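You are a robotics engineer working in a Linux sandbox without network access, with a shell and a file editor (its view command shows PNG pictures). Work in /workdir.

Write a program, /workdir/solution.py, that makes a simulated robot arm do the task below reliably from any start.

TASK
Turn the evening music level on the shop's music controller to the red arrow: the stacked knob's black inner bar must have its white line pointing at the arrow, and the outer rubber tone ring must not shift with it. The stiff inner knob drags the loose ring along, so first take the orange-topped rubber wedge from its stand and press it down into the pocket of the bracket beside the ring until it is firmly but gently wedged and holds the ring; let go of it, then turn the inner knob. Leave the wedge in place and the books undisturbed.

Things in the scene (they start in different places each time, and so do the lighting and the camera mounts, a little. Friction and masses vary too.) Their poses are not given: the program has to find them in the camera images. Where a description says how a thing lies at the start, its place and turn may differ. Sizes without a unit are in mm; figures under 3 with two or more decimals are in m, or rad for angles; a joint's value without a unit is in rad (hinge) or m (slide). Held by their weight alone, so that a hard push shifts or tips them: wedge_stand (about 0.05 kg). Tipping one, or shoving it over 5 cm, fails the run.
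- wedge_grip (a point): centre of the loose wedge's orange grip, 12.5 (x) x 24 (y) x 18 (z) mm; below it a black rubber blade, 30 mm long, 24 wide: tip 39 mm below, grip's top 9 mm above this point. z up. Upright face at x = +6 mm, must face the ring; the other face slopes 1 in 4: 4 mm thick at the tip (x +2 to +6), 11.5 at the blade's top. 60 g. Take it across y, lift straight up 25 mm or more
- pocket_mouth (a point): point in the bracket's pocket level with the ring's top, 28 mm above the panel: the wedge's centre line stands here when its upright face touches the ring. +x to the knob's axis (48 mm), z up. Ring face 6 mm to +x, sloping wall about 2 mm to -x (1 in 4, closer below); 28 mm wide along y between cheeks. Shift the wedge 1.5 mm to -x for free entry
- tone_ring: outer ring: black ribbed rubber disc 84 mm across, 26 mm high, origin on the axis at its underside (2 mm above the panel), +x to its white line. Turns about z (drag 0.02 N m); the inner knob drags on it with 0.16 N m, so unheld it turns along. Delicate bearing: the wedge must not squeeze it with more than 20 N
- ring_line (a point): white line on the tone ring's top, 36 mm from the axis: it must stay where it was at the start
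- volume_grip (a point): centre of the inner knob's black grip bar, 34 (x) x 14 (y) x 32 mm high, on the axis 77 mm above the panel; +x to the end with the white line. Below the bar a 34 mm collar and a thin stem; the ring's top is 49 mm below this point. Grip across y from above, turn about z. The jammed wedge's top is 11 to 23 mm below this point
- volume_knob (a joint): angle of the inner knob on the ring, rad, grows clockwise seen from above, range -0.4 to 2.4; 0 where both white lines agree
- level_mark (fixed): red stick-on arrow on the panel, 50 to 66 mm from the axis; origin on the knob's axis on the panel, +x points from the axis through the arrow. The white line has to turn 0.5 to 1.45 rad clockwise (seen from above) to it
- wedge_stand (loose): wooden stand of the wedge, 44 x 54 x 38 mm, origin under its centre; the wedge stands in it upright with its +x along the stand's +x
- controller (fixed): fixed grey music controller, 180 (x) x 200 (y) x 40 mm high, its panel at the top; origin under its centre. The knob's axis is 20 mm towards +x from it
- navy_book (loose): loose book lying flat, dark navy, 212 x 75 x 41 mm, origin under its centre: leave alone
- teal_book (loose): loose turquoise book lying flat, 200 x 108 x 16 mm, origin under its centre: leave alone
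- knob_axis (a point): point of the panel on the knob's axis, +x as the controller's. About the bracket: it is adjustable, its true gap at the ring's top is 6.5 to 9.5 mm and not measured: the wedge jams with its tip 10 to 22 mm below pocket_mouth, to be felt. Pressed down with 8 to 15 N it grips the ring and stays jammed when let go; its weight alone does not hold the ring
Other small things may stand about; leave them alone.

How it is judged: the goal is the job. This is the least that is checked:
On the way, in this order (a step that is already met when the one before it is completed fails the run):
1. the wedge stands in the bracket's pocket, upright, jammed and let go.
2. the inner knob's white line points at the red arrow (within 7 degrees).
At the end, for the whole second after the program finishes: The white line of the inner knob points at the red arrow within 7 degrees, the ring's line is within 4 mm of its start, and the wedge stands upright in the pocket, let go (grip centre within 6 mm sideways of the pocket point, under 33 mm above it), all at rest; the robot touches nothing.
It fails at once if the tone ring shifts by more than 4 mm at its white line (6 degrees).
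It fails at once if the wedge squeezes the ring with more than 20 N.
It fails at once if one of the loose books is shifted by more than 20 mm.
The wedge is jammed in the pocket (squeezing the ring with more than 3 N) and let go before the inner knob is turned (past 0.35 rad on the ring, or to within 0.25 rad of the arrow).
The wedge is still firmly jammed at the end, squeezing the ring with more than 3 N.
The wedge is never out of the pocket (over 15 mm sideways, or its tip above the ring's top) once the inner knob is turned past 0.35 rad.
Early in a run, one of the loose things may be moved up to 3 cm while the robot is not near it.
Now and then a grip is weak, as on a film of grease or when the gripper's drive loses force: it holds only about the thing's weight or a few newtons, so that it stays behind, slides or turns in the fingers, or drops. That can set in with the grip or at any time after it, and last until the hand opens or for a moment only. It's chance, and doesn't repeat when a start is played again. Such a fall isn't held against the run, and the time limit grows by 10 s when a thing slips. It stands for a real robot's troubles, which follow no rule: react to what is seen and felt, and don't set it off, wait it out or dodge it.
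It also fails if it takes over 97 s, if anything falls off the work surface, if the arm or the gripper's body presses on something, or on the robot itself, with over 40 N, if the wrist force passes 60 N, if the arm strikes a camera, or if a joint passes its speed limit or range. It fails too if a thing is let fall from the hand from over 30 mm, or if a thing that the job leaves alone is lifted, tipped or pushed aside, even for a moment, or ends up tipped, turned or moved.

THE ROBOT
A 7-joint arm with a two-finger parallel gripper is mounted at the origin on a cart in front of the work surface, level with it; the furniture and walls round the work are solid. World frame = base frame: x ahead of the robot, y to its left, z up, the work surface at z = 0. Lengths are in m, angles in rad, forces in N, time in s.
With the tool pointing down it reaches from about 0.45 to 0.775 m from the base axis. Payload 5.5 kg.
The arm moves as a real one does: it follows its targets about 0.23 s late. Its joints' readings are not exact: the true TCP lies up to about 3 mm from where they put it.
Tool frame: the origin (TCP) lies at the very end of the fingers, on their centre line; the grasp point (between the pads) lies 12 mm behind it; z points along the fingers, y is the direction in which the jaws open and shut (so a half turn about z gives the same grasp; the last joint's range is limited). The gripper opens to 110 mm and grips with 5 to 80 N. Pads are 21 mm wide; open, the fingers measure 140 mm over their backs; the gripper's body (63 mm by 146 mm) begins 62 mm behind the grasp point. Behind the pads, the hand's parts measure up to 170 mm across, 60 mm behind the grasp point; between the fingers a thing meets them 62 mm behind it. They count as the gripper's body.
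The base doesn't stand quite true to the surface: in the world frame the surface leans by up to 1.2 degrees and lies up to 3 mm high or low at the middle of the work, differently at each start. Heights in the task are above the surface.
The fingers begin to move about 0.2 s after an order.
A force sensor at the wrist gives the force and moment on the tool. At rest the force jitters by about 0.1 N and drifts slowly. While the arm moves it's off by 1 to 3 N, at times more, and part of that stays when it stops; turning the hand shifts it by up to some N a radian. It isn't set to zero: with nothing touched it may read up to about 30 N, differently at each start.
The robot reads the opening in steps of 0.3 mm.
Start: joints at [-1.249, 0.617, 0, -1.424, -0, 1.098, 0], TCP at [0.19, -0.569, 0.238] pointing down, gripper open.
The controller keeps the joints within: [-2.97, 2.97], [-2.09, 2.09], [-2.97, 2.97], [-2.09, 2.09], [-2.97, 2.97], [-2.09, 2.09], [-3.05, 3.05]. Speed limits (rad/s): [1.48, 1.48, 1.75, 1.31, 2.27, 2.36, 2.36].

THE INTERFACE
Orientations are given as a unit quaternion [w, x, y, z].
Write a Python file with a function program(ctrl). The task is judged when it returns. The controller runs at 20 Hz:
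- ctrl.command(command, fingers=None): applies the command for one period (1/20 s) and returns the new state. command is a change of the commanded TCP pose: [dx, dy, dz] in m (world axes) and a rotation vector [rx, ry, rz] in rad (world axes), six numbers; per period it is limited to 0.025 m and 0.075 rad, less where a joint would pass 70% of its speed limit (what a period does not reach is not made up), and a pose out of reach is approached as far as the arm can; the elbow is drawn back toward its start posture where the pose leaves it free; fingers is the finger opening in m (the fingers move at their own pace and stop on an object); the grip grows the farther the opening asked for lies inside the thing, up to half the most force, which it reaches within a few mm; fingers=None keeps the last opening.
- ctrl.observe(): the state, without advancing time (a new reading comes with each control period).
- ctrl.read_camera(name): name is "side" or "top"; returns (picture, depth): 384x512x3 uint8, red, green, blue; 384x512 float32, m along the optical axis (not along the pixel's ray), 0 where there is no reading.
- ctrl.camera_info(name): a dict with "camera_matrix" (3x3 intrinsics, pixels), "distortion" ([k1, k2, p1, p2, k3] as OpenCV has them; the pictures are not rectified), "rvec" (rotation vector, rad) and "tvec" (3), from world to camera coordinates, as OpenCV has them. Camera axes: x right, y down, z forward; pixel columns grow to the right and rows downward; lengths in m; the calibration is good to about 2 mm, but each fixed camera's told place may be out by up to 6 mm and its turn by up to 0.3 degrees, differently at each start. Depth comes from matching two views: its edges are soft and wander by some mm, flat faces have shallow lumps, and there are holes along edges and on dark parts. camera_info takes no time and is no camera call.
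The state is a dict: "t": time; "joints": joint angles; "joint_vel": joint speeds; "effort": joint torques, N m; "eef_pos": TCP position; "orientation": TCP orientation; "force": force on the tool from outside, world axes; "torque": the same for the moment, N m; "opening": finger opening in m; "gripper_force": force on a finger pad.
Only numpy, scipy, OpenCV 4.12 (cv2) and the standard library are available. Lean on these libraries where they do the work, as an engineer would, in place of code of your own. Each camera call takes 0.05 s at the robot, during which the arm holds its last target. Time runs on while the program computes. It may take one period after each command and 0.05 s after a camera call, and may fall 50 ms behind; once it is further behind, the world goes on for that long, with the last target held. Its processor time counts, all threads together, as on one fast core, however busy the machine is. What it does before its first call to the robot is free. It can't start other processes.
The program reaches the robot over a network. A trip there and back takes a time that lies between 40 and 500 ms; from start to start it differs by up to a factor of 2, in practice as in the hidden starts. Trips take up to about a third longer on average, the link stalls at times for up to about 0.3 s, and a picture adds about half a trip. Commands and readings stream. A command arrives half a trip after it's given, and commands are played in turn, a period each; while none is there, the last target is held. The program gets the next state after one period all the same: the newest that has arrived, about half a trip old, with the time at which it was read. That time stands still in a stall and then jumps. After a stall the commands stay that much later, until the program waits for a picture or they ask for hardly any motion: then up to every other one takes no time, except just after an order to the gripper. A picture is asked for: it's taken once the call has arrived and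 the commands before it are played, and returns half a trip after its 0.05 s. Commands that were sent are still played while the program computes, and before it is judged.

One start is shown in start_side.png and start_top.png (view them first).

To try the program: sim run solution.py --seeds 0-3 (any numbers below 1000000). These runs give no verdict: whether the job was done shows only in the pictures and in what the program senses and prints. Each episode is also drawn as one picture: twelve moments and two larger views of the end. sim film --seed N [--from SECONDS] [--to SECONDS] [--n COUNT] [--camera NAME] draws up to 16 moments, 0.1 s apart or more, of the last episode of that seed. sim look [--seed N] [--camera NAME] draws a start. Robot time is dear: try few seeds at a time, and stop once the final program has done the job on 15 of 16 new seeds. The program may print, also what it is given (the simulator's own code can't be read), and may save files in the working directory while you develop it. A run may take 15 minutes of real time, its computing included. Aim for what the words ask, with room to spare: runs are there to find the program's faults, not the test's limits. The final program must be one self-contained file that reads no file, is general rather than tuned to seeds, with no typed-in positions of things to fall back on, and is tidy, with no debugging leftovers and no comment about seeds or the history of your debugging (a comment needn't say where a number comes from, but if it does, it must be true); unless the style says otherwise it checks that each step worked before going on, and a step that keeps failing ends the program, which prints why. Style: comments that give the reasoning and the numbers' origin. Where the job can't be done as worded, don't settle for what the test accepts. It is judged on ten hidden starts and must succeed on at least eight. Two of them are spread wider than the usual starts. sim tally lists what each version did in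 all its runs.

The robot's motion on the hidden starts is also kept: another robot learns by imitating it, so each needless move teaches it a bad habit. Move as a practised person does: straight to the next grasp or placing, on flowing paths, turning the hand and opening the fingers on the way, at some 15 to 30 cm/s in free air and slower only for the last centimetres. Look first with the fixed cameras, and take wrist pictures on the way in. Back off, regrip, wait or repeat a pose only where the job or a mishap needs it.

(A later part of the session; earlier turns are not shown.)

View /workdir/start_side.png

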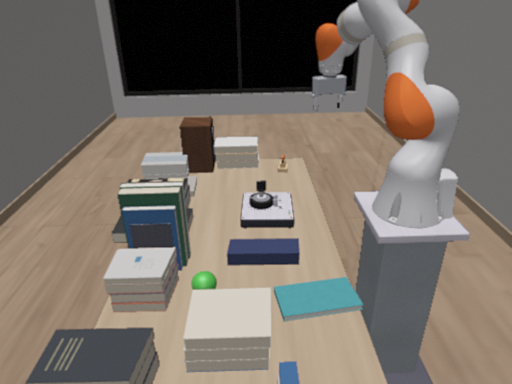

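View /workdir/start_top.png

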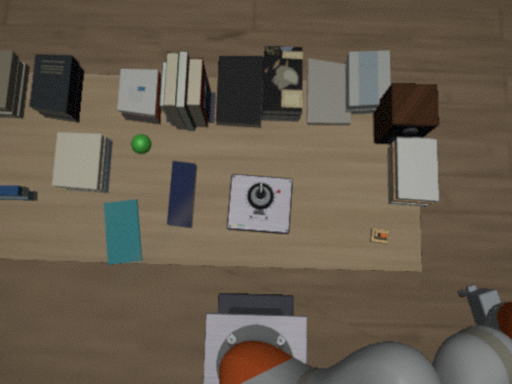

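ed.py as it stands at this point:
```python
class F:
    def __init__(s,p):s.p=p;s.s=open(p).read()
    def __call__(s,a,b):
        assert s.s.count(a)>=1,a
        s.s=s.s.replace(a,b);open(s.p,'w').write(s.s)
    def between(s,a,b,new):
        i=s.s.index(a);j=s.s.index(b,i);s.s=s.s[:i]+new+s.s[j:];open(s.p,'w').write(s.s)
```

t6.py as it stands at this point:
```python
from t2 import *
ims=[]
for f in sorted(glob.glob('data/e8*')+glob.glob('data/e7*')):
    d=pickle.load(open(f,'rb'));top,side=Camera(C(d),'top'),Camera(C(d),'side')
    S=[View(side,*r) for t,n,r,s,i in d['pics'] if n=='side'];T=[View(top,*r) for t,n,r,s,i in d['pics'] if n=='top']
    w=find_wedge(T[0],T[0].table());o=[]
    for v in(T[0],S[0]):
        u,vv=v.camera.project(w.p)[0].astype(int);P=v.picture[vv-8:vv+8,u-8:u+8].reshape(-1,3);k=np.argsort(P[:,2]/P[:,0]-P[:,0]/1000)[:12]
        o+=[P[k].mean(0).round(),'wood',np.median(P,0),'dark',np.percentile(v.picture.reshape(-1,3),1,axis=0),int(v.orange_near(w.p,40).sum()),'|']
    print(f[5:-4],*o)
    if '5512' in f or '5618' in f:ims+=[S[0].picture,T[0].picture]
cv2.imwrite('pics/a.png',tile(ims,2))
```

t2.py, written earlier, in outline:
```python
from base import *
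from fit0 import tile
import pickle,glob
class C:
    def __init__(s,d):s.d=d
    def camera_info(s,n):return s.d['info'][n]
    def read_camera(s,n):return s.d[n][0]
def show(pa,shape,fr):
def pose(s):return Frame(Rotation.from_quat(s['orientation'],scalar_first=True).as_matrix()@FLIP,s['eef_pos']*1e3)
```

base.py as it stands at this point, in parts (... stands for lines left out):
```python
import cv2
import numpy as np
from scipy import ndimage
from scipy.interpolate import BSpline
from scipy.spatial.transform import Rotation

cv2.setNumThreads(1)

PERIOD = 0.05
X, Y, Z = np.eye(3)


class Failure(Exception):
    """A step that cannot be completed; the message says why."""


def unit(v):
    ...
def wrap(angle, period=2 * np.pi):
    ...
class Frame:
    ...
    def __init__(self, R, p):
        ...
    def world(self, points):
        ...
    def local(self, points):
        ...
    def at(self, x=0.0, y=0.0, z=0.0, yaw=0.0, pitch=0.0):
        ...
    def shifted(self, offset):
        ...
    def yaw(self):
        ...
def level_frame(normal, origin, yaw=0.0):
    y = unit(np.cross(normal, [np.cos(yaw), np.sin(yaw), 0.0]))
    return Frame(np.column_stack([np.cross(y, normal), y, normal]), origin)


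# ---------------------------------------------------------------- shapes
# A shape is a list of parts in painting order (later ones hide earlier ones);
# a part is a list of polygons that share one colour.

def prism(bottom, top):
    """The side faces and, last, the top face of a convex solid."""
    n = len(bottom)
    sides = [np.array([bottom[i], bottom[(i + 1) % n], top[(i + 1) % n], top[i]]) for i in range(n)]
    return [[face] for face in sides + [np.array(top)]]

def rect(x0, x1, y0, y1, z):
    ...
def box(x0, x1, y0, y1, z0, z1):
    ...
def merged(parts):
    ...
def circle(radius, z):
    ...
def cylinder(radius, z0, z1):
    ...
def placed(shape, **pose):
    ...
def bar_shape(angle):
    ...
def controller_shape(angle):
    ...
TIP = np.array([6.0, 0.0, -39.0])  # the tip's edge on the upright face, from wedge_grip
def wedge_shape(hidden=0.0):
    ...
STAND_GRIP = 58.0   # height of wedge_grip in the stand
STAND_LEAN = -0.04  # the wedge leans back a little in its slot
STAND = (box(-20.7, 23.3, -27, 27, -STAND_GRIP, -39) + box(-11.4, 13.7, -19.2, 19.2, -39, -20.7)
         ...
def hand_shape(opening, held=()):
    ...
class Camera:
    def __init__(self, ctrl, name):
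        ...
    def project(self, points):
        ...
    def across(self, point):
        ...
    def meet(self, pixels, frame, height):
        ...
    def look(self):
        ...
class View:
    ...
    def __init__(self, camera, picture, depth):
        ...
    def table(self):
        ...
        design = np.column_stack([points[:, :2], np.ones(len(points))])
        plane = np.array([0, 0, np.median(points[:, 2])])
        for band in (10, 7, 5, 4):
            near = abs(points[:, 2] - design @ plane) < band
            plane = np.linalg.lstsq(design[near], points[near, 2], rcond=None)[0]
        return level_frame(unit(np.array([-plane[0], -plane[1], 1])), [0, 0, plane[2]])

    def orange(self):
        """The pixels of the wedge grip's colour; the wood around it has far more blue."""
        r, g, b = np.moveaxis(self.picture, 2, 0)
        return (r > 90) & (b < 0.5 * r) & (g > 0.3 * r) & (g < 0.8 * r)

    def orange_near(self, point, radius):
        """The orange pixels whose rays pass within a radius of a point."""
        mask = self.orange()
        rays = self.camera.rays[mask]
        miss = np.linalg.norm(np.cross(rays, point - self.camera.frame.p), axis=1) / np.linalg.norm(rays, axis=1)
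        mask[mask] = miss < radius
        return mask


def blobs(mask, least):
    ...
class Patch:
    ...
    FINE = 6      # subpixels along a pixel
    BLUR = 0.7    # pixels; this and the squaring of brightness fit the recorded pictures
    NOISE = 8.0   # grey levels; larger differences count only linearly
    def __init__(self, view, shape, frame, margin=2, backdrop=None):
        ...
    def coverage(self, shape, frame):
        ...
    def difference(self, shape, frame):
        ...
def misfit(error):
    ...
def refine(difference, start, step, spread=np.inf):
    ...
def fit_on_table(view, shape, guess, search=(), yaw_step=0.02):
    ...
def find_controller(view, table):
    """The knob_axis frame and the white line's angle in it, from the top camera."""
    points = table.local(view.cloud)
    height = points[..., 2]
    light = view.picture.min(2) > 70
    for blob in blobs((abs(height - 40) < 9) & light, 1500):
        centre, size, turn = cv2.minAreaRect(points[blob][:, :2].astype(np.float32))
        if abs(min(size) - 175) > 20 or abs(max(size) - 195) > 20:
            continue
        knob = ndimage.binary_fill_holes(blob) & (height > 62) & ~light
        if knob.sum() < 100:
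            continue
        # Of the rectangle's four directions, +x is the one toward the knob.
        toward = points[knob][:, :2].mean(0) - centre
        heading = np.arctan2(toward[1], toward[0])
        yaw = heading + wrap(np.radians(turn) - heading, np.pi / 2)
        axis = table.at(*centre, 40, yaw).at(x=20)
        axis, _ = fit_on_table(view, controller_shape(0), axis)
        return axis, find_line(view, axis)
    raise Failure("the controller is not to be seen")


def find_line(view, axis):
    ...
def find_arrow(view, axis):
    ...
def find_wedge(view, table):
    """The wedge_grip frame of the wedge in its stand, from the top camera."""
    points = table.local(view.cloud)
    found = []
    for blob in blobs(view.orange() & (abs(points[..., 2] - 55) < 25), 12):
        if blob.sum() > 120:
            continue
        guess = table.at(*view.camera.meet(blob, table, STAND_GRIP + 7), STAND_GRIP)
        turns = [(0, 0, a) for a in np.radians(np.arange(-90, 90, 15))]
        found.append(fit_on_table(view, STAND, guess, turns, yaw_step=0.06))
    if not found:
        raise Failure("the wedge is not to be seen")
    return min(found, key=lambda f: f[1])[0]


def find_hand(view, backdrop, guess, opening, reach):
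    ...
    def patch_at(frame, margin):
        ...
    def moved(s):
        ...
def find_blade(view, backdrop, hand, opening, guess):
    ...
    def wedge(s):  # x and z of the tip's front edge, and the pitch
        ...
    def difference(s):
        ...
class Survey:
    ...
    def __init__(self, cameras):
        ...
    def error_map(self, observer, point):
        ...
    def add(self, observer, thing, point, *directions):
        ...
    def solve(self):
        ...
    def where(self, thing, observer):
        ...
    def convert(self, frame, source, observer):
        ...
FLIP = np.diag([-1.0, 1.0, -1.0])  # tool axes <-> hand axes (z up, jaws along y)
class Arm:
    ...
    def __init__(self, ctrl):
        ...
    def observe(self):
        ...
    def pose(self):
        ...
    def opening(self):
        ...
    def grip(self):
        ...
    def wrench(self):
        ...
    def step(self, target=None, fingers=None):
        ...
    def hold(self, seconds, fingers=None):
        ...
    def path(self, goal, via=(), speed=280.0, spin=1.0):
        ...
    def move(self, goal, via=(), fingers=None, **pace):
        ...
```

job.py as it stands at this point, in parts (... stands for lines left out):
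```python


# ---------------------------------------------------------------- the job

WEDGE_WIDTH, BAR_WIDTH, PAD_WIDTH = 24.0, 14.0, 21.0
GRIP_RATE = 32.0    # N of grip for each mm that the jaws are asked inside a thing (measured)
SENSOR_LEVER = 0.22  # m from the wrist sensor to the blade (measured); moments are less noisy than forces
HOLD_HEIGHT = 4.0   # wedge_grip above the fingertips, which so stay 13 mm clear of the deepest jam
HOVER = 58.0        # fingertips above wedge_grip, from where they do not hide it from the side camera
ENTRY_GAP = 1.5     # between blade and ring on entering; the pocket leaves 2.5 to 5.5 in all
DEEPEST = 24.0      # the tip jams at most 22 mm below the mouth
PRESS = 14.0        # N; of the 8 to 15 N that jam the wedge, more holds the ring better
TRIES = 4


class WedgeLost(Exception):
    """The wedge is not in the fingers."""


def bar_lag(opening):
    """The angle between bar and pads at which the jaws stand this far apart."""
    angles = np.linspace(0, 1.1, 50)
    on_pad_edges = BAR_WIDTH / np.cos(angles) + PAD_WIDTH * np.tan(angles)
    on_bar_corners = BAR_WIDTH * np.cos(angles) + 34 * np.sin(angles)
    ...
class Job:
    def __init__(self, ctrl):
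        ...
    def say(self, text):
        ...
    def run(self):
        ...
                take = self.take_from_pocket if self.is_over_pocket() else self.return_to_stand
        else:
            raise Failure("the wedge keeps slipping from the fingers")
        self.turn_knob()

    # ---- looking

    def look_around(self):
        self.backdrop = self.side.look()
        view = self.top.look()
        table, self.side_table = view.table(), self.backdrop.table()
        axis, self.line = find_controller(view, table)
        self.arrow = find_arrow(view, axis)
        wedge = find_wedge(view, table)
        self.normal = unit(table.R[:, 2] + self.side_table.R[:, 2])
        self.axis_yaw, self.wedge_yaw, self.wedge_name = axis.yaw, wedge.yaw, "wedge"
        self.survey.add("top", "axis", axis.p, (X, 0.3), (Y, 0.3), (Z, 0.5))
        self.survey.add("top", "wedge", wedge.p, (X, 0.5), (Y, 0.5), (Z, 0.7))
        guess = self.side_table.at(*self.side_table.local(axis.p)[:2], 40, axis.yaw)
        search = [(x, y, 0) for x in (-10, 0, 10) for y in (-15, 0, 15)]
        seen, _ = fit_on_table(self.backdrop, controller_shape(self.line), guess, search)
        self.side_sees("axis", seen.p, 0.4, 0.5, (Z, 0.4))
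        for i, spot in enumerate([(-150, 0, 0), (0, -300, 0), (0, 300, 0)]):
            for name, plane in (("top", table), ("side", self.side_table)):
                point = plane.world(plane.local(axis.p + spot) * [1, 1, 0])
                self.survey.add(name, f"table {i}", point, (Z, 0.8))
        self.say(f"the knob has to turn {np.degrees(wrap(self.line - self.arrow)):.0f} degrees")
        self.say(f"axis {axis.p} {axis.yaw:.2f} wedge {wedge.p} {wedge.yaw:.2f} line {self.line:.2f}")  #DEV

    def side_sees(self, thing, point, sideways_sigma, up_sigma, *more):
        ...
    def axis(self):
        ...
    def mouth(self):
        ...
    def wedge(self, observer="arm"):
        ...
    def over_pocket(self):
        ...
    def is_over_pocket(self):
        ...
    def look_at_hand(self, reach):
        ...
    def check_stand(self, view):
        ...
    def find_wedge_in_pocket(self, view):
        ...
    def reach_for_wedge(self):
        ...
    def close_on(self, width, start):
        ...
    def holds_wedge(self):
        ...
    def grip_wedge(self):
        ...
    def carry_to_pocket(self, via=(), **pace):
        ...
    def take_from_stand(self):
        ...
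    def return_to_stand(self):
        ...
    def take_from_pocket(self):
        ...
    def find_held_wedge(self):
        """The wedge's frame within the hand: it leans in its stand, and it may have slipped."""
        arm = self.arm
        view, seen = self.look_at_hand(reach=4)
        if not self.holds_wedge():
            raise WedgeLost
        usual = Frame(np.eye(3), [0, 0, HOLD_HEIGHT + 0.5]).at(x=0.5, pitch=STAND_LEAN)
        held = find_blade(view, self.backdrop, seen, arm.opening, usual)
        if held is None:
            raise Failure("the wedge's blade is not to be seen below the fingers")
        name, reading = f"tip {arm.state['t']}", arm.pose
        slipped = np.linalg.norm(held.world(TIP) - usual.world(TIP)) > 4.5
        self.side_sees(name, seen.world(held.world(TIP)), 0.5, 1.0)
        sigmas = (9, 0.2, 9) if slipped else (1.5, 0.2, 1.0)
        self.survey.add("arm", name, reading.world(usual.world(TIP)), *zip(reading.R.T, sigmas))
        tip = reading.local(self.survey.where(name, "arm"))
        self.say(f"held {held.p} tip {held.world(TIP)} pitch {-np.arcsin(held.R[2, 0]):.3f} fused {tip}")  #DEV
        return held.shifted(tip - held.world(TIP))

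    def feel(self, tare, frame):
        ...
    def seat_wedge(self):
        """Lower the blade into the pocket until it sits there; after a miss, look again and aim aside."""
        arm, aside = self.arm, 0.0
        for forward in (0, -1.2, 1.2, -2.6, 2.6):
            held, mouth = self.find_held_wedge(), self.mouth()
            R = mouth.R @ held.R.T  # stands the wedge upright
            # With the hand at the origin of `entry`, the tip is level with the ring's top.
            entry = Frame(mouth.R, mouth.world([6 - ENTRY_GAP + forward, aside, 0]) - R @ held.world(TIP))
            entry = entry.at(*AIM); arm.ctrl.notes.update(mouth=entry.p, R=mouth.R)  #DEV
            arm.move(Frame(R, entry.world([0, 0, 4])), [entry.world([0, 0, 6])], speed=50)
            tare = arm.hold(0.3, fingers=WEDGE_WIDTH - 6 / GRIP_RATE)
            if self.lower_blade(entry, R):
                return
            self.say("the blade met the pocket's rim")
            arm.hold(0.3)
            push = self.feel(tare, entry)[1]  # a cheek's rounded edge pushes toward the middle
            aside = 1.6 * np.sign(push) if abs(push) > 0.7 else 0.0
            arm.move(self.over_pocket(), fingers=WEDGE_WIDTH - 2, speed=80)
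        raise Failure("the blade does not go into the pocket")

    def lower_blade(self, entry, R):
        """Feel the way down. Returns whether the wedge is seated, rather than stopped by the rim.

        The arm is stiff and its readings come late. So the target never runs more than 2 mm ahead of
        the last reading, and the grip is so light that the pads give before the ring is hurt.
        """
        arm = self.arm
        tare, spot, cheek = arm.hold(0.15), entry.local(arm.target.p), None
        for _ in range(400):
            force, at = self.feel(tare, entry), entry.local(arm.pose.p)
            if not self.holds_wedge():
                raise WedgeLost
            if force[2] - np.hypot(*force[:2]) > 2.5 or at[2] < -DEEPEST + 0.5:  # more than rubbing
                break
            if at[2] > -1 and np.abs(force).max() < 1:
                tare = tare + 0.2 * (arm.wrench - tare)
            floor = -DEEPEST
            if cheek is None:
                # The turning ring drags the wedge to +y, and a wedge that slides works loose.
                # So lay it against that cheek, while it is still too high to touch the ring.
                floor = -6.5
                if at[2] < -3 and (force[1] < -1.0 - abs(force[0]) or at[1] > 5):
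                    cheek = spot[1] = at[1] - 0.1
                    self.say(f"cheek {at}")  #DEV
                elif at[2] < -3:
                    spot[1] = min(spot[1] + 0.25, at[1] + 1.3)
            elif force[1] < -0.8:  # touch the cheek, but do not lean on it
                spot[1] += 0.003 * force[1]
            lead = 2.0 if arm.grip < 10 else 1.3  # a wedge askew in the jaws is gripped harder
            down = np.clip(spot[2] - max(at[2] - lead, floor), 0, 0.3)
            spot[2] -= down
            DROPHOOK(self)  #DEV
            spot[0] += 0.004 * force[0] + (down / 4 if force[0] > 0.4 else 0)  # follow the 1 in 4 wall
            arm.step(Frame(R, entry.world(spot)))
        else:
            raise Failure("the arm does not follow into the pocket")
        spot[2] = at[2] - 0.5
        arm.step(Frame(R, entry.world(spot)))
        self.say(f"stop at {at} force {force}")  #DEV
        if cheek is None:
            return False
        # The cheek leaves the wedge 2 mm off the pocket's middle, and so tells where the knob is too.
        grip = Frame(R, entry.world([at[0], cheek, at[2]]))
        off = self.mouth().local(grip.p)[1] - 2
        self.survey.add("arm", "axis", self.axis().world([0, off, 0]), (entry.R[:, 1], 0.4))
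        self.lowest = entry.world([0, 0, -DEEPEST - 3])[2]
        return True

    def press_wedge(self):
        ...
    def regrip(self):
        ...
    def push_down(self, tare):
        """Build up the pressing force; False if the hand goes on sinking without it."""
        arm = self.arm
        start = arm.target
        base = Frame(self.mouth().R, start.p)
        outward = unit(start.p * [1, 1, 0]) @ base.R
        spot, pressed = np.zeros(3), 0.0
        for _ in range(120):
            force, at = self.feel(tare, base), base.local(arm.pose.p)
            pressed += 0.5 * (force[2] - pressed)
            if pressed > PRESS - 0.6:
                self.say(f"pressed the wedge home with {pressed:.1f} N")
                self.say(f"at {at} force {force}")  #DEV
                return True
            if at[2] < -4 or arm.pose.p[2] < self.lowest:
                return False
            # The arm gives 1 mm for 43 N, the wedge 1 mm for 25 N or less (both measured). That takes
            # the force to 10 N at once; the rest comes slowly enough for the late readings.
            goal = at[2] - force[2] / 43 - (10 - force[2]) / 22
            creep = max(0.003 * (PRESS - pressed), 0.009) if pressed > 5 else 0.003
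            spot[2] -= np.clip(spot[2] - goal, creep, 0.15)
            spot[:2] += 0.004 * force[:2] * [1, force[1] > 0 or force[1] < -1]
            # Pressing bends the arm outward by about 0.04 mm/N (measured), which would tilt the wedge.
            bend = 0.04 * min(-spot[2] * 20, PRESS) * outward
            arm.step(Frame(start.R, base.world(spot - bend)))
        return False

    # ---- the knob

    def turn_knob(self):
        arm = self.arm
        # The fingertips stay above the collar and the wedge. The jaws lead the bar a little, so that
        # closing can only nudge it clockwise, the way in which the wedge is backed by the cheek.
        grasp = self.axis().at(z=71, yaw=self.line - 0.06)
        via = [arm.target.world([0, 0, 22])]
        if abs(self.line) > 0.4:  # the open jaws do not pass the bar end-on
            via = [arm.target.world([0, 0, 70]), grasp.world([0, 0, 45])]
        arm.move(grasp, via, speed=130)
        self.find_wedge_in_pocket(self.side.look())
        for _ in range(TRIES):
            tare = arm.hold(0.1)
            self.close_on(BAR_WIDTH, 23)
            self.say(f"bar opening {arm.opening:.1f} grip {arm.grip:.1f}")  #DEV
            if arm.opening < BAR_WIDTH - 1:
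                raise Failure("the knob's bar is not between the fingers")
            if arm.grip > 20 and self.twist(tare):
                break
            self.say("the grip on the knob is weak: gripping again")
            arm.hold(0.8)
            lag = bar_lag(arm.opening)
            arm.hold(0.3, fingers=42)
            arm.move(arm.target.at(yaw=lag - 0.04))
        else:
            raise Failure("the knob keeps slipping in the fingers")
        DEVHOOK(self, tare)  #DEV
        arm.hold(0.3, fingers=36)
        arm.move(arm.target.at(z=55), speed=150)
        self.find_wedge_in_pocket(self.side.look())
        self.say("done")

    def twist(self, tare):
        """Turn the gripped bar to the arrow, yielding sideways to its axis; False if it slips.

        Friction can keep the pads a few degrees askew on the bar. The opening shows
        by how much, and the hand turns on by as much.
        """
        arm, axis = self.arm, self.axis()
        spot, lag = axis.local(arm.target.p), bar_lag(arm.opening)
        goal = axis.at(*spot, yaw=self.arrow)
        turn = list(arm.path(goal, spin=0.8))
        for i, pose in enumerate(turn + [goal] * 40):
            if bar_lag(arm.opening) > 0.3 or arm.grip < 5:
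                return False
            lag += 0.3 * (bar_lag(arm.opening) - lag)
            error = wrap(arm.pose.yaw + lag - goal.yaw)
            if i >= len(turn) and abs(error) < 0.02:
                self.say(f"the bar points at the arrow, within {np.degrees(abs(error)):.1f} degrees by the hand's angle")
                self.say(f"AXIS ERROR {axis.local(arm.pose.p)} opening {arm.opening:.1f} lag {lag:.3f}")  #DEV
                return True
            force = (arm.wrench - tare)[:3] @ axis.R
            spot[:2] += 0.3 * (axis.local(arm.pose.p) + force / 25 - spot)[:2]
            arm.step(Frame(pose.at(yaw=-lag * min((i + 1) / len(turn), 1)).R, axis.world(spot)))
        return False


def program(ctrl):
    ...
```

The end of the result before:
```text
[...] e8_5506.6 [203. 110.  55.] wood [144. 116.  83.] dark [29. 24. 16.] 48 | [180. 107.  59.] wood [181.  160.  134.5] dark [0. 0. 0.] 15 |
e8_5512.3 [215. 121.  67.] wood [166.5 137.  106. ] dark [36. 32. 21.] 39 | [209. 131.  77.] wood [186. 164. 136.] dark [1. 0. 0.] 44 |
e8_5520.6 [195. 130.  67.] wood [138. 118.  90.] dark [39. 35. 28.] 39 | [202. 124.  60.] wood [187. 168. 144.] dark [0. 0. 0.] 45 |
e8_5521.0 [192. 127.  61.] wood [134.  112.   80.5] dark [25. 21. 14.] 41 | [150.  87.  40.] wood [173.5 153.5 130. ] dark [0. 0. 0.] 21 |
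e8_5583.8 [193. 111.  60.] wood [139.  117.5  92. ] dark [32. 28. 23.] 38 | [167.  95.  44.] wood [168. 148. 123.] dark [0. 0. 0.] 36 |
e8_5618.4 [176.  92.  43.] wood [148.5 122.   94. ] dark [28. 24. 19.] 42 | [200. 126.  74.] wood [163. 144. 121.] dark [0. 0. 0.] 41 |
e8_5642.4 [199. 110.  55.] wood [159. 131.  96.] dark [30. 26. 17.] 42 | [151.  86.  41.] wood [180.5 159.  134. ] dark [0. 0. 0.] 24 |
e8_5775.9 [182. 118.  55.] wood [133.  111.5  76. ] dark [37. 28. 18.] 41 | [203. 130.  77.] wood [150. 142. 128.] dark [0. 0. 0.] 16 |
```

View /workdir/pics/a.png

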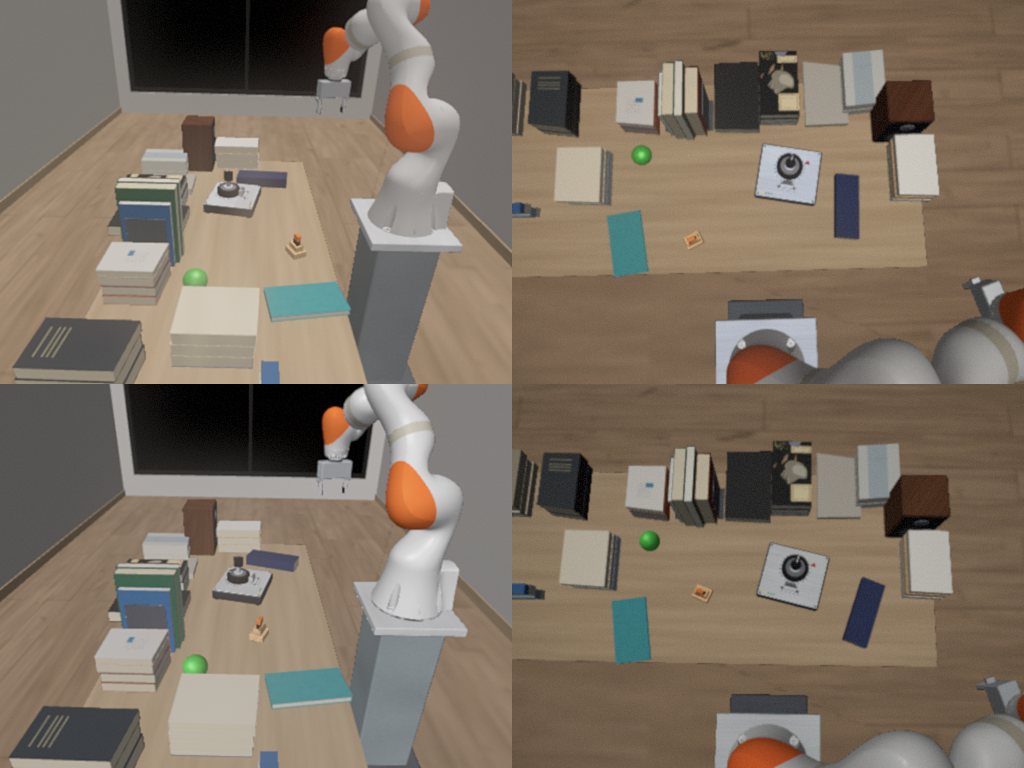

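```bash
cd /workdir && export OMP_NUM_THREADS=1; cat > ed3.py <<'E'
from ed import F
b=F('base.py')
b.between("    def orange(self):","        rays = self.camera.rays[mask]",'''    def orange(self, green=0.8, blue=0.5):
        """The pixels of the wedge grip's colour. Against its red it has about 0.6 green
        and 0.3 blue, the table's wood 0.85 and 0.7 (measured)."""
        r, g, b = np.moveaxis(self.picture, 2, 0)
        return (r > 90) & (b < blue * r) & (g > 0.3 * r) & (g < green * r)

    def orange_near(self, point, radius):
        """The orange pixels whose rays pass within a radius of a point."""
        mask = self.orange(green=0.75, blue=0.6)  # glare pales it in the side picture
''')
b("import cv2\nimport numpy",'''"""Wedge the tone ring, then turn the inner knob to the red arrow.

1. Both fixed cameras find the controller, the knob's line, the arrow and the wedge.
2. The pocket leaves about 1.5 mm of play, less than the errors of cameras and arm. So the
   side camera also looks at the hand, over the stand and over the pocket, which ties it to the arm.
3. The wedge is lowered by feel, laid against the cheek toward which the ring will drag it,
   pressed home and let go.
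4. The knob's bar is gripped and turned, with the hand yielding to its axis.

Lengths are in mm, angles in rad, forces in N. The wedge is taken to stand with its upright
face turned away from the robot, give or take a quarter turn.
"""

import cv2
import numpy''')
b("PERIOD = 0.05\n","PERIOD = 0.05  # s\n")
b("# a part is a list of polygons that share one colour.\n","# a part is a list of polygons that share one colour. Sizes are the task's where it\n# gives them and they show so in the pictures; the others were fitted to pictures.\n")
b("""        axis = table.at(*centre, 40, yaw).at(x=20)
        axis, _ = fit_on_table(view, controller_shape(0), axis)""","""        axis, _ = fit_on_table(view, controller_shape(0), table.at(*centre, 40, yaw).at(x=20))""")
b("    for blob in blobs((abs(height - 40) < 9) & light, 1500):","    for blob in blobs((abs(height - 40) < 9) & light, 1500):  # the light panel, 40 mm up")
b("        if blob.sum() > 120:\n","        if blob.sum() > 120:  # the grip covers about 40 pixels\n")
j=F('job.py')
j("""            # The arm gives 1 mm for 43 N, the wedge 1 mm for 25 N or less (both measured). That takes
            # the force to 10 N at once; the rest comes slowly enough for the late readings.""",
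"""            # The arm gives 1 mm for up to 43 N, arm and wedge together for 15 to 25 N (measured). From
            # that the force goes to about 10 N at once; the rest comes slowly, as the readings are late.""")
j.between("WEDGE_WIDTH, BAR_WIDTH","\n\nclass WedgeLost",'''WEDGE_WIDTH, BAR_WIDTH, PAD_WIDTH = 24.0, 14.0, 21.0
GRIP_RATE = 32.0     # N of grip for each mm that the jaws are asked inside a thing (measured)
SENSOR_LEVER = 0.22  # m from the wrist sensor to the blade (measured); moments are less noisy than forces
HOLD_HEIGHT = 4.0    # wedge_grip above the fingertips, which so stay 13 mm above the ring at the deepest jam
HOVER = 58.0         # fingertips above wedge_grip, from where they do not hide it from the side camera
ENTRY_GAP = 1.5      # between blade and ring on entering; the pocket leaves 2.5 to 5.5 in all
DEEPEST = 24.0       # the tip jams at most 22 mm below the mouth
PRESS = 14.0         # N; of the 8 to 15 N that jam the wedge, more holds the ring better
TRIES = 4
''')
j("""    def look_around(self):
""","""    def look_around(self):
        \"\"\"Find everything while the arm is still out of the way.\"\"\"
""")
j("""        for i, spot in enumerate([(-150""","""        # Both cameras see the same surface, which ties their heights and tilts together.
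        for i, spot in enumerate([(-150""")
j("""        held = find_blade(""","""        held = find_blade(""")
j("""        name, reading = f"tip""","""        # The picture is weighed against the usual place in the fingers, unless it shows a clear slip.
        name, reading = f"tip""")
j("""            if at[2] > -1 and np.abs(force).max() < 1:
""","""            if at[2] > -1 and np.abs(force).max() < 1:  # still free: follow the sensor's offset
""")
j("""        for forward in (0, -1.2, 1.2, -2.6, 2.6):
""","""        for forward in (0, -1.2, 1.2, -2.6, 2.6):  # steps smaller than the narrowest pocket's play
""")
j("""            tare = arm.hold(0.3, fingers=WEDGE_WIDTH - 6 / GRIP_RATE)
""","""            tare = arm.hold(0.3, fingers=WEDGE_WIDTH - 6 / GRIP_RATE)  # a light grip of 6 N
""")
j("""    def turn_knob(self):
        arm = self.arm
""","""    def turn_knob(self):
        \"\"\"Go over from the wedge to the bar, turn it, and lift clear.\"\"\"
        arm = self.arm
""")
j("""            force = (arm.wrench - tare)[:3] @ axis.R
            spot[:2] += 0.3 * (axis.local(arm.pose.p) + force / 25 - spot)[:2]
""","""            force = (arm.wrench - tare)[:3] @ axis.R
            spot[:2] += 0.3 * (axis.local(arm.pose.p) + force / 25 - spot)[:2]  # to where the force would vanish
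""")
j("""self.say(f"the bar points at the arrow, within {np.degrees(abs(error)):.1f} degrees by the hand's angle")""",
  """self.say(f"by the hand's angle the bar is {np.degrees(abs(error)):.1f} degrees from the arrow")""")
E
python3 ed3.py; python3 t6.py | awk '{print $1,$(NF-1)}' | tr '\n' ' '; cat base.py job.py | grep -v '#DEV$' > solution.py; python3 -m pyflakes solution.py; awk 'length>120' solution.py; grep -n "DEV\|AIM\|HOOK\|notes" solution.py; sed -n '/- the job/,$p' solution.py
python3 - <<'E'
from t2 import *
for f in sorted(glob.glob('data/e8*')):
    d=pickle.load(open(f,'rb'));side=Camera(C(d),'side');S=[View(side,*r) for t,n,r,s,i in d['pics'] if n=='side']
    print(S[-1].orange_near(d['notes']['mouth']-[0,0,12],30).sum(),S[0].orange_near(d['notes']['mouth']-[0,0,12],30).sum(),end=' | ')
E
```

```text
e7_5330.3 42 e7_5441.2 18 e7_5488.7 29 e7_5653.5 48 e8_5344.4 26 e8_5414.8 52 e8_5456.3 48 e8_5491.6 39 e8_5506.6 18 e8_5512.3 54 e8_5520.6 51 e8_5521.0 24 e8_5583.8 45 e8_5618.4 45 e8_5642.4 24 e8_5775.9 19 # ---------------------------------------------------------------- the job

WEDGE_WIDTH, BAR_WIDTH, PAD_WIDTH = 24.0, 14.0, 21.0
GRIP_RATE = 32.0     # N of grip for each mm that the jaws are asked inside a thing (measured)
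SENSOR_LEVER = 0.22  # m from the wrist sensor to the blade (measured); moments are less noisy than forces
HOLD_HEIGHT = 4.0    # wedge_grip above the fingertips, which so stay 13 mm above the ring at the deepest jam
HOVER = 58.0         # fingertips above wedge_grip, from where they do not hide it from the side camera
ENTRY_GAP = 1.5      # between blade and ring on entering; the pocket leaves 2.5 to 5.5 in all
DEEPEST = 24.0       # the tip jams at most 22 mm below the mouth
PRESS = 14.0         # N; of the 8 to 15 N that jam the wedge, more holds the ring better
TRIES = 4


class WedgeLost(Exception):
    """The wedge is not in the fingers."""


def bar_lag(opening):
    """The angle between bar and pads at which the jaws stand this far apart."""
    angles = np.linspace(0, 1.1, 50)
    on_pad_edges = BAR_WIDTH / np.cos(angles) + PAD_WIDTH * np.tan(angles)
    on_bar_corners = BAR_WIDTH * np.cos(angles) + 34 * np.sin(angles)
    lag = np.interp(opening + 0.15, np.minimum(on_pad_edges, on_bar_corners), angles)
    return lag + 0.025  # the pads give, which hides some of the angle (seen from above after turning)


class Job:
    def __init__(self, ctrl):
        self.top, self.side = Camera(ctrl, "top"), Camera(ctrl, "side")
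        self.arm = Arm(ctrl)
        self.survey = Survey([self.top, self.side])

    def say(self, text):
        print(f"{self.arm.state['t']:5.1f} s  {text}")

    def run(self):
        self.look_around()
        self.reach_for_wedge()
        take = self.take_from_stand
        for _ in range(TRIES):
            try:
                take()
                self.seat_wedge()
                self.press_wedge()
                break
            except WedgeLost:
                self.say("the wedge has slipped from the fingers")
                take = self.take_from_pocket if self.is_over_pocket() else self.return_to_stand
        else:
            raise Failure("the wedge keeps slipping from the fingers")
        self.turn_knob()

    # ---- looking

    def look_around(self):
        """Find everything while the arm is still out of the way."""
        self.backdrop = self.side.look()
        view = self.top.look()
        table, self.side_table = view.table(), self.backdrop.table()
        axis, self.line = find_controller(view, table)
        self.arrow = find_arrow(view, axis)
        wedge = find_wedge(view, table)
        self.normal = unit(table.R[:, 2] + self.side_table.R[:, 2])
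        self.axis_yaw, self.wedge_yaw, self.wedge_name = axis.yaw, wedge.yaw, "wedge"
        self.survey.add("top", "axis", axis.p, (X, 0.3), (Y, 0.3), (Z, 0.5))
        self.survey.add("top", "wedge", wedge.p, (X, 0.5), (Y, 0.5), (Z, 0.7))
        guess = self.side_table.at(*self.side_table.local(axis.p)[:2], 40, axis.yaw)
        search = [(x, y, 0) for x in (-10, 0, 10) for y in (-15, 0, 15)]
        seen, _ = fit_on_table(self.backdrop, controller_shape(self.line), guess, search)
        self.side_sees("axis", seen.p, 0.4, 0.5, (Z, 0.4))
        # Both cameras see the same surface, which ties their heights and tilts together.
        for i, spot in enumerate([(-150, 0, 0), (0, -300, 0), (0, 300, 0)]):
            for name, plane in (("top", table), ("side", self.side_table)):
                point = plane.world(plane.local(axis.p + spot) * [1, 1, 0])
                self.survey.add(name, f"table {i}", point, (Z, 0.8))
        self.say(f"the knob has to turn {np.degrees(wrap(self.line - self.arrow)):.0f} degrees")

    def side_sees(self, thing, point, sideways_sigma, up_sigma, *more):
        sideways, up = self.side.across(point)
        self.survey.add("side", thing, point, (sideways, sideways_sigma), (up, up_sigma), *more)

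    def axis(self):
        return level_frame(self.normal, self.survey.where("axis", "arm"), self.axis_yaw)

    def mouth(self):
        return self.axis().at(-48, 0, 28)

    def wedge(self, observer="arm"):
        return level_frame(self.normal, self.survey.where(self.wedge_name, observer), self.wedge_yaw)

    def over_pocket(self):
        """Where the hand holds the tip 20 mm above the pocket, clear against the background."""
        return self.mouth().at(-ENTRY_GAP, 0, 20 + 39 - HOLD_HEIGHT)

    def is_over_pocket(self):
        return np.hypot(*self.mouth().local(self.arm.pose.p)[:2]) < 12

    def look_at_hand(self, reach):
        """Tie the side camera to the arm where it stands; returns the view and the hand in it."""
        arm = self.arm
        arm.hold(0.35)  # the arm's lag has to die away
        view = self.side.look()
        arm.observe()
        reading = arm.pose
        if np.linalg.norm(reading.p - arm.target.p) > 2:  # what a limit cuts off a move is not made up
            arm.target = reading
        guess = self.survey.convert(reading, "arm", "side")
        seen = find_hand(view, self.backdrop, guess, arm.opening, reach)
        name, body = f"hand {arm.state['t']}", reading.R @ [0, 0, 80]
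        self.survey.add("arm", name, reading.p + body, (X, 0.2), (Y, 0.2), (Z, 0.2))
        self.side_sees(name, seen + body, 0.5, 0.6, (reading.R[:, 1], 1.3))
        return view, Frame(reading.R, seen)

    def check_stand(self, view):
        """The stand may have been moved since the first look, and the arm now hides it from above."""
        expected, table = self.wedge("side"), self.side_table
        patch = Patch(view, STAND, expected, margin=1)
        change = misfit((patch.picture - self.backdrop.picture[patch.window])[patch.mask])
        changed = change > 1.0 or self.wedge_name != "wedge"  # noise and shadows give up to 0.8
        if changed:
            grip = view.orange_near(expected.p, 50)
            heights = table.local(view.cloud[grip])[:, 2]
            if grip.sum() < 6 or (heights < STAND_GRIP - 12).sum() > (heights > STAND_GRIP - 12).sum():
                raise Failure("the wedge does not stand in its stand; it cannot be picked up lying")
            spot = self.side.meet(grip, table, STAND_GRIP)
            search = [(0, y, a) for y in (-6, 0, 6) for a in (-0.5, -0.25, 0, 0.25, 0.5)]
        else:
            spot, search = table.local(expected.p)[:2], ()
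        seen, _ = fit_on_table(view, STAND, table.at(*spot, STAND_GRIP, expected.yaw), search, yaw_step=0.06)
        off = np.linalg.norm(seen.p - expected.p)
        if changed and (off > 3 or abs(wrap(seen.yaw - expected.yaw)) > 0.15):
            self.say(f"the wedge stands {off:.0f} mm from where it was")
            self.wedge_name, self.wedge_yaw = self.wedge_name + "'", seen.yaw  # the old sightings are void
        elif off > 5:  # nothing has moved, so this fit has gone astray
            return
        self.side_sees(self.wedge_name, seen.p, 0.7, 0.8, (Z, 0.6))

    def find_wedge_in_pocket(self, view):
        """The height of wedge_grip above the mouth: where its ray passes the pocket's middle."""
        mouth = self.survey.convert(self.mouth(), "arm", "side")
        grip = view.orange_near(mouth.world([0, 0, 23]), 25)
        if grip.sum() >= 6:
            x, height = self.side.meet(grip, Frame(mouth.R[:, [0, 2, 1]], mouth.p), 0)
            if abs(x) < 8 and 8 < height < 38:  # jammed, it is 17 to 29 mm up; shading puts this reading up to 6 mm out
                return height
        raise Failure("the wedge does not stand in the pocket")

    # ---- the wedge

    def reach_for_wedge(self):
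        """Swing round the base, above everything on the surface, to just over the wedge."""
        here, hover = self.arm.target.p, self.wedge().at(z=HOVER)
        bearings = np.linspace(np.arctan2(here[1], here[0]), np.arctan2(hover.p[1], hover.p[0]), 5)
        radii = np.linspace(np.hypot(*here[:2]), np.hypot(*hover.p[:2]), 5)
        arc = np.column_stack([radii * np.cos(bearings), radii * np.sin(bearings), np.linspace(here[2], 190, 5)])
        self.arm.move(hover, [*arc[1:-1], hover.world([0, 0, 60])], fingers=46)

    def close_on(self, width, start):
        """Close steadily until the grip is firm; returns the opening, grip and moment about x meanwhile."""
        arm, log = self.arm, []
        for order in [*np.arange(start, width - 2, -0.9), *[width - 2] * 28]:
            arm.step(fingers=order)
            log.append((arm.opening, arm.grip, arm.wrench[3:] @ arm.target.R[:, 0]))
            if arm.grip > 20:
                break
        return np.array(log).T

    def holds_wedge(self):
        return self.arm.grip > 0.05 and self.arm.opening > WEDGE_WIDTH - 1

    def grip_wedge(self):
        """Shut the jaws on the wedge; returns how far it stood along them from their middle, if felt."""
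        arm, offset = self.arm, None
        opening, grip, moment = self.close_on(WEDGE_WIDTH, 35)
        # The moment shows which finger touches first, and the opening then shows how far
        # off the wedge is (half a mm is lost to its turn), unless readings were skipped.
        touch = np.argmax(grip > 0.02)
        if touch >= 3 and opening[touch - 1] - opening[touch] < 1.6:
            side = np.sign(moment[touch:touch + 2].mean() - moment[touch - 3:touch].mean())
            offset = side * max(opening[touch - 1:touch + 1].mean() - WEDGE_WIDTH - 0.5, 0) / 2
        if arm.grip < 20 and self.holds_wedge():
            self.say("the grip is weak: gripping again")
            arm.hold(0.5, fingers=32)
            self.close_on(WEDGE_WIDTH, 28)
        if not self.holds_wedge():
            raise WedgeLost
        return offset

    def carry_to_pocket(self, via=(), **pace):
        for pose in self.arm.path(self.over_pocket(), via, **pace):
            self.arm.step(pose)
            if not self.holds_wedge():
                raise WedgeLost

    def take_from_stand(self):
        view, _ = self.look_at_hand(reach=16)
        self.check_stand(view)
        grasp = self.wedge().at(z=-HOLD_HEIGHT)
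        self.arm.move(grasp, [grasp.world([0, 0, 50]), grasp.world([0, 0, 28])], fingers=38, speed=110)
        offset = self.grip_wedge()
        if offset is not None:  # the cameras are weakest along the jaws, so this helps at the pocket
            self.survey.add("arm", self.wedge_name, grasp.world([0, offset, HOLD_HEIGHT]), (grasp.R[:, 1], 0.5))
        # Straight up out of the slot, then in from beside the pocket, on the side away from the knob.
        mouth = self.mouth()
        x, y = mouth.local(grasp.p)[:2]
        share = 70 / max(abs(y), 140)
        beside = mouth.world([min(share * x, -15), share * y, 75])
        self.carry_to_pocket([grasp.world([0, 0, 30]), grasp.world([0, 0, 85]), beside, mouth.world([-6, 0, 70])])

    def return_to_stand(self):
        """The wedge may have stayed behind in its stand."""
        hover = self.wedge().at(z=HOVER)
        self.arm.move(hover, [self.arm.target.world([0, 0, 40]), hover.world([0, 0, 30])], fingers=46)
        self.take_from_stand()

    def take_from_pocket(self):
        """The wedge may have dropped into the pocket. It has to come up again to be laid to the cheek."""
        arm = self.arm
        arm.move(self.mouth().at(z=23 + HOVER), fingers=38, speed=150)
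        arm.hold(0.2)
        height = self.find_wedge_in_pocket(self.side.look())
        arm.move(self.mouth().at(z=height - HOLD_HEIGHT), speed=110)
        self.grip_wedge()
        self.carry_to_pocket(speed=60)

    def find_held_wedge(self):
        """The wedge's frame within the hand: it leans in its stand, and it may have slipped."""
        arm = self.arm
        view, seen = self.look_at_hand(reach=4)
        if not self.holds_wedge():
            raise WedgeLost
        usual = Frame(np.eye(3), [0, 0, HOLD_HEIGHT + 0.5]).at(x=0.5, pitch=STAND_LEAN)
        held = find_blade(view, self.backdrop, seen, arm.opening, usual)
        if held is None:
            raise Failure("the wedge's blade is not to be seen below the fingers")
        # The picture is weighed against the usual place in the fingers, unless it shows a clear slip.
        name, reading = f"tip {arm.state['t']}", arm.pose
        slipped = np.linalg.norm(held.world(TIP) - usual.world(TIP)) > 4.5
        self.side_sees(name, seen.world(held.world(TIP)), 0.5, 1.0)
        sigmas = (9, 0.2, 9) if slipped else (1.5, 0.2, 1.0)
        self.survey.add("arm", name, reading.world(usual.world(TIP)), *zip(reading.R.T, sigmas))
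        tip = reading.local(self.survey.where(name, "arm"))
        return held.shifted(tip - held.world(TIP))

    def feel(self, tare, frame):
        """The force on the blade in a frame's axes."""
        wrench = self.arm.wrench - tare
        moment = wrench[3:] @ frame.R
        return np.array([-moment[1] / SENSOR_LEVER, moment[0] / SENSOR_LEVER, wrench[:3] @ frame.R[:, 2]])

    def seat_wedge(self):
        """Lower the blade into the pocket until it sits there; after a miss, look again and aim aside."""
        arm, aside = self.arm, 0.0
        for forward in (0, -1.2, 1.2, -2.6, 2.6):  # steps smaller than the narrowest pocket's play
            held, mouth = self.find_held_wedge(), self.mouth()
            R = mouth.R @ held.R.T  # stands the wedge upright
            # With the hand at the origin of `entry`, the tip is level with the ring's top.
            entry = Frame(mouth.R, mouth.world([6 - ENTRY_GAP + forward, aside, 0]) - R @ held.world(TIP))
            arm.move(Frame(R, entry.world([0, 0, 4])), [entry.world([0, 0, 6])], speed=50)
            tare = arm.hold(0.3, fingers=WEDGE_WIDTH - 6 / GRIP_RATE)  # a light grip of 6 N
            if self.lower_blade(entry, R):
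                return
            self.say("the blade met the pocket's rim")
            arm.hold(0.3)
            push = self.feel(tare, entry)[1]  # a cheek's rounded edge pushes toward the middle
            aside = 1.6 * np.sign(push) if abs(push) > 0.7 else 0.0
            arm.move(self.over_pocket(), fingers=WEDGE_WIDTH - 2, speed=80)
        raise Failure("the blade does not go into the pocket")

    def lower_blade(self, entry, R):
        """Feel the way down. Returns whether the wedge is seated, rather than stopped by the rim.

        The arm is stiff and its readings come late. So the target never runs more than 2 mm ahead of
        the last reading, and the grip is so light that the pads give before the ring is hurt.
        """
        arm = self.arm
        tare, spot, cheek = arm.hold(0.15), entry.local(arm.target.p), None
        for _ in range(400):
            force, at = self.feel(tare, entry), entry.local(arm.pose.p)
            if not self.holds_wedge():
                raise WedgeLost
            if force[2] - np.hypot(*force[:2]) > 2.5 or at[2] < -DEEPEST + 0.5:  # more than rubbing
                break
            if at[2] > -1 and np.abs(force).max() < 1:  # still free: follow the sensor's offset
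                tare = tare + 0.2 * (arm.wrench - tare)
            floor = -DEEPEST
            if cheek is None:
                # The turning ring drags the wedge to +y, and a wedge that slides works loose.
                # So lay it against that cheek, while it is still too high to touch the ring.
                floor = -6.5
                if at[2] < -3 and (force[1] < -1.0 - abs(force[0]) or at[1] > 5):
                    cheek = spot[1] = at[1] - 0.1
                elif at[2] < -3:
                    spot[1] = min(spot[1] + 0.25, at[1] + 1.3)
            elif force[1] < -0.8:  # touch the cheek, but do not lean on it
                spot[1] += 0.003 * force[1]
            lead = 2.0 if arm.grip < 10 else 1.3  # a wedge askew in the jaws is gripped harder
            down = np.clip(spot[2] - max(at[2] - lead, floor), 0, 0.3)
            spot[2] -= down
            spot[0] += 0.004 * force[0] + (down / 4 if force[0] > 0.4 else 0)  # follow the 1 in 4 wall
            arm.step(Frame(R, entry.world(spot)))
        else:
            raise Failure("the arm does not follow into the pocket")
        spot[2] = at[2] - 0.5
        arm.step(Frame(R, entry.world(spot)))
        if cheek is None:
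            return False
        # The cheek leaves the wedge 2 mm off the pocket's middle, and so tells where the knob is too.
        grip = Frame(R, entry.world([at[0], cheek, at[2]]))
        off = self.mouth().local(grip.p)[1] - 2
        self.survey.add("arm", "axis", self.axis().world([0, off, 0]), (entry.R[:, 1], 0.4))
        self.lowest = entry.world([0, 0, -DEEPEST - 3])[2]
        return True

    def press_wedge(self):
        """Let the wedge settle flat against ring and wall, then press it home and let go.

        Jammed the least bit askew it would right itself when let go, and lose its hold.
        """
        arm = self.arm
        for _ in range(TRIES):
            start = arm.target
            tare = self.regrip()
            if arm.grip > 10 and self.push_down(tare):
                arm.hold(0.3, fingers=42)
                return
            self.say("the pads slide on the wedge: gripping again")
            arm.hold(0.3, fingers=WEDGE_WIDTH + 4)
            arm.move(start, speed=30)
        raise Failure("the wedge cannot be pressed home")

    def regrip(self):
        """Ease the jaws open and shut them again; returns the sensor's reading without load."""
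        arm = self.arm
        arm.hold(0.25, fingers=WEDGE_WIDTH + 1.5)
        unloaded = []
        for _ in range(30):
            arm.step(fingers=WEDGE_WIDTH - 20 / GRIP_RATE)
            if arm.grip < 0.05:
                unloaded.append(arm.wrench)
            elif unloaded and arm.grip > 10:
                break
        if arm.grip < 0.05:
            raise WedgeLost
        gripped = arm.hold(0.1)
        return np.mean(unloaded[-4:], 0) if unloaded else gripped

    def push_down(self, tare):
        """Build up the pressing force; False if the hand goes on sinking without it."""
        arm = self.arm
        start = arm.target
        base = Frame(self.mouth().R, start.p)
        outward = unit(start.p * [1, 1, 0]) @ base.R
        spot, pressed = np.zeros(3), 0.0
        for _ in range(120):
            force, at = self.feel(tare, base), base.local(arm.pose.p)
            pressed += 0.5 * (force[2] - pressed)
            if pressed > PRESS - 0.6:
                self.say(f"pressed the wedge home with {pressed:.1f} N")
                return True
            if at[2] < -4 or arm.pose.p[2] < self.lowest:
                return False
            # The arm gives 1 mm for up to 43 N, arm and wedge together for 15 to 25 N (measured). From
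            # that the force goes to about 10 N at once; the rest comes slowly, as the readings are late.
            goal = at[2] - force[2] / 43 - (10 - force[2]) / 22
            creep = max(0.003 * (PRESS - pressed), 0.009) if pressed > 5 else 0.003
            spot[2] -= np.clip(spot[2] - goal, creep, 0.15)
            spot[:2] += 0.004 * force[:2] * [1, force[1] > 0 or force[1] < -1]
            # Pressing bends the arm outward by about 0.04 mm/N (measured), which would tilt the wedge.
            bend = 0.04 * min(-spot[2] * 20, PRESS) * outward
            arm.step(Frame(start.R, base.world(spot - bend)))
        return False

    # ---- the knob

    def turn_knob(self):
        """Go over from the wedge to the bar, turn it, and lift clear."""
        arm = self.arm
        # The fingertips stay above the collar and the wedge. The jaws lead the bar a little, so that
        # closing can only nudge it clockwise, the way in which the wedge is backed by the cheek.
        grasp = self.axis().at(z=71, yaw=self.line - 0.06)
        via = [arm.target.world([0, 0, 22])]
        if abs(self.line) > 0.4:  # the open jaws do not pass the bar end-on
            via = [arm.target.world([0, 0, 70]), grasp.world([0, 0, 45])]
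        arm.move(grasp, via, speed=130)
        self.find_wedge_in_pocket(self.side.look())
        for _ in range(TRIES):
            tare = arm.hold(0.1)
            self.close_on(BAR_WIDTH, 23)
            if arm.opening < BAR_WIDTH - 1:
                raise Failure("the knob's bar is not between the fingers")
            if arm.grip > 20 and self.twist(tare):
                break
            self.say("the grip on the knob is weak: gripping again")
            arm.hold(0.8)
            lag = bar_lag(arm.opening)
            arm.hold(0.3, fingers=42)
            arm.move(arm.target.at(yaw=lag - 0.04))
        else:
            raise Failure("the knob keeps slipping in the fingers")
        arm.hold(0.3, fingers=36)
        arm.move(arm.target.at(z=55), speed=150)
        self.find_wedge_in_pocket(self.side.look())
        self.say("done")

    def twist(self, tare):
        """Turn the gripped bar to the arrow, yielding sideways to its axis; False if it slips.

        Friction can keep the pads a few degrees askew on the bar. The opening shows
        by how much, and the hand turns on by as much.
        """
        arm, axis = self.arm, self.axis()
        spot, lag = axis.local(arm.target.p), bar_lag(arm.opening)
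        goal = axis.at(*spot, yaw=self.arrow)
        turn = list(arm.path(goal, spin=0.8))
        for i, pose in enumerate(turn + [goal] * 40):
            if bar_lag(arm.opening) > 0.3 or arm.grip < 5:
                return False
            lag += 0.3 * (bar_lag(arm.opening) - lag)
            error = wrap(arm.pose.yaw + lag - goal.yaw)
            if i >= len(turn) and abs(error) < 0.02:
                self.say(f"by the hand's angle the bar is {np.degrees(abs(error)):.1f} degrees from the arrow")
                return True
            force = (arm.wrench - tare)[:3] @ axis.R
            spot[:2] += 0.3 * (axis.local(arm.pose.p) + force / 25 - spot)[:2]  # to where the force would vanish
            arm.step(Frame(pose.at(yaw=-lag * min((i + 1) / len(turn), 1)).R, axis.world(spot)))
        return False


def program(ctrl):
    try:
        Job(ctrl).run()
    except Failure as reason:
        print(f"Stopped: {reason}.")
28 0 | 27 0 | 27 0 | 20 0 | 24 0 | 24 0 | 26 0 | 21 0 | 29 0 | 30 0 | 24 0 | 27 0 |
```

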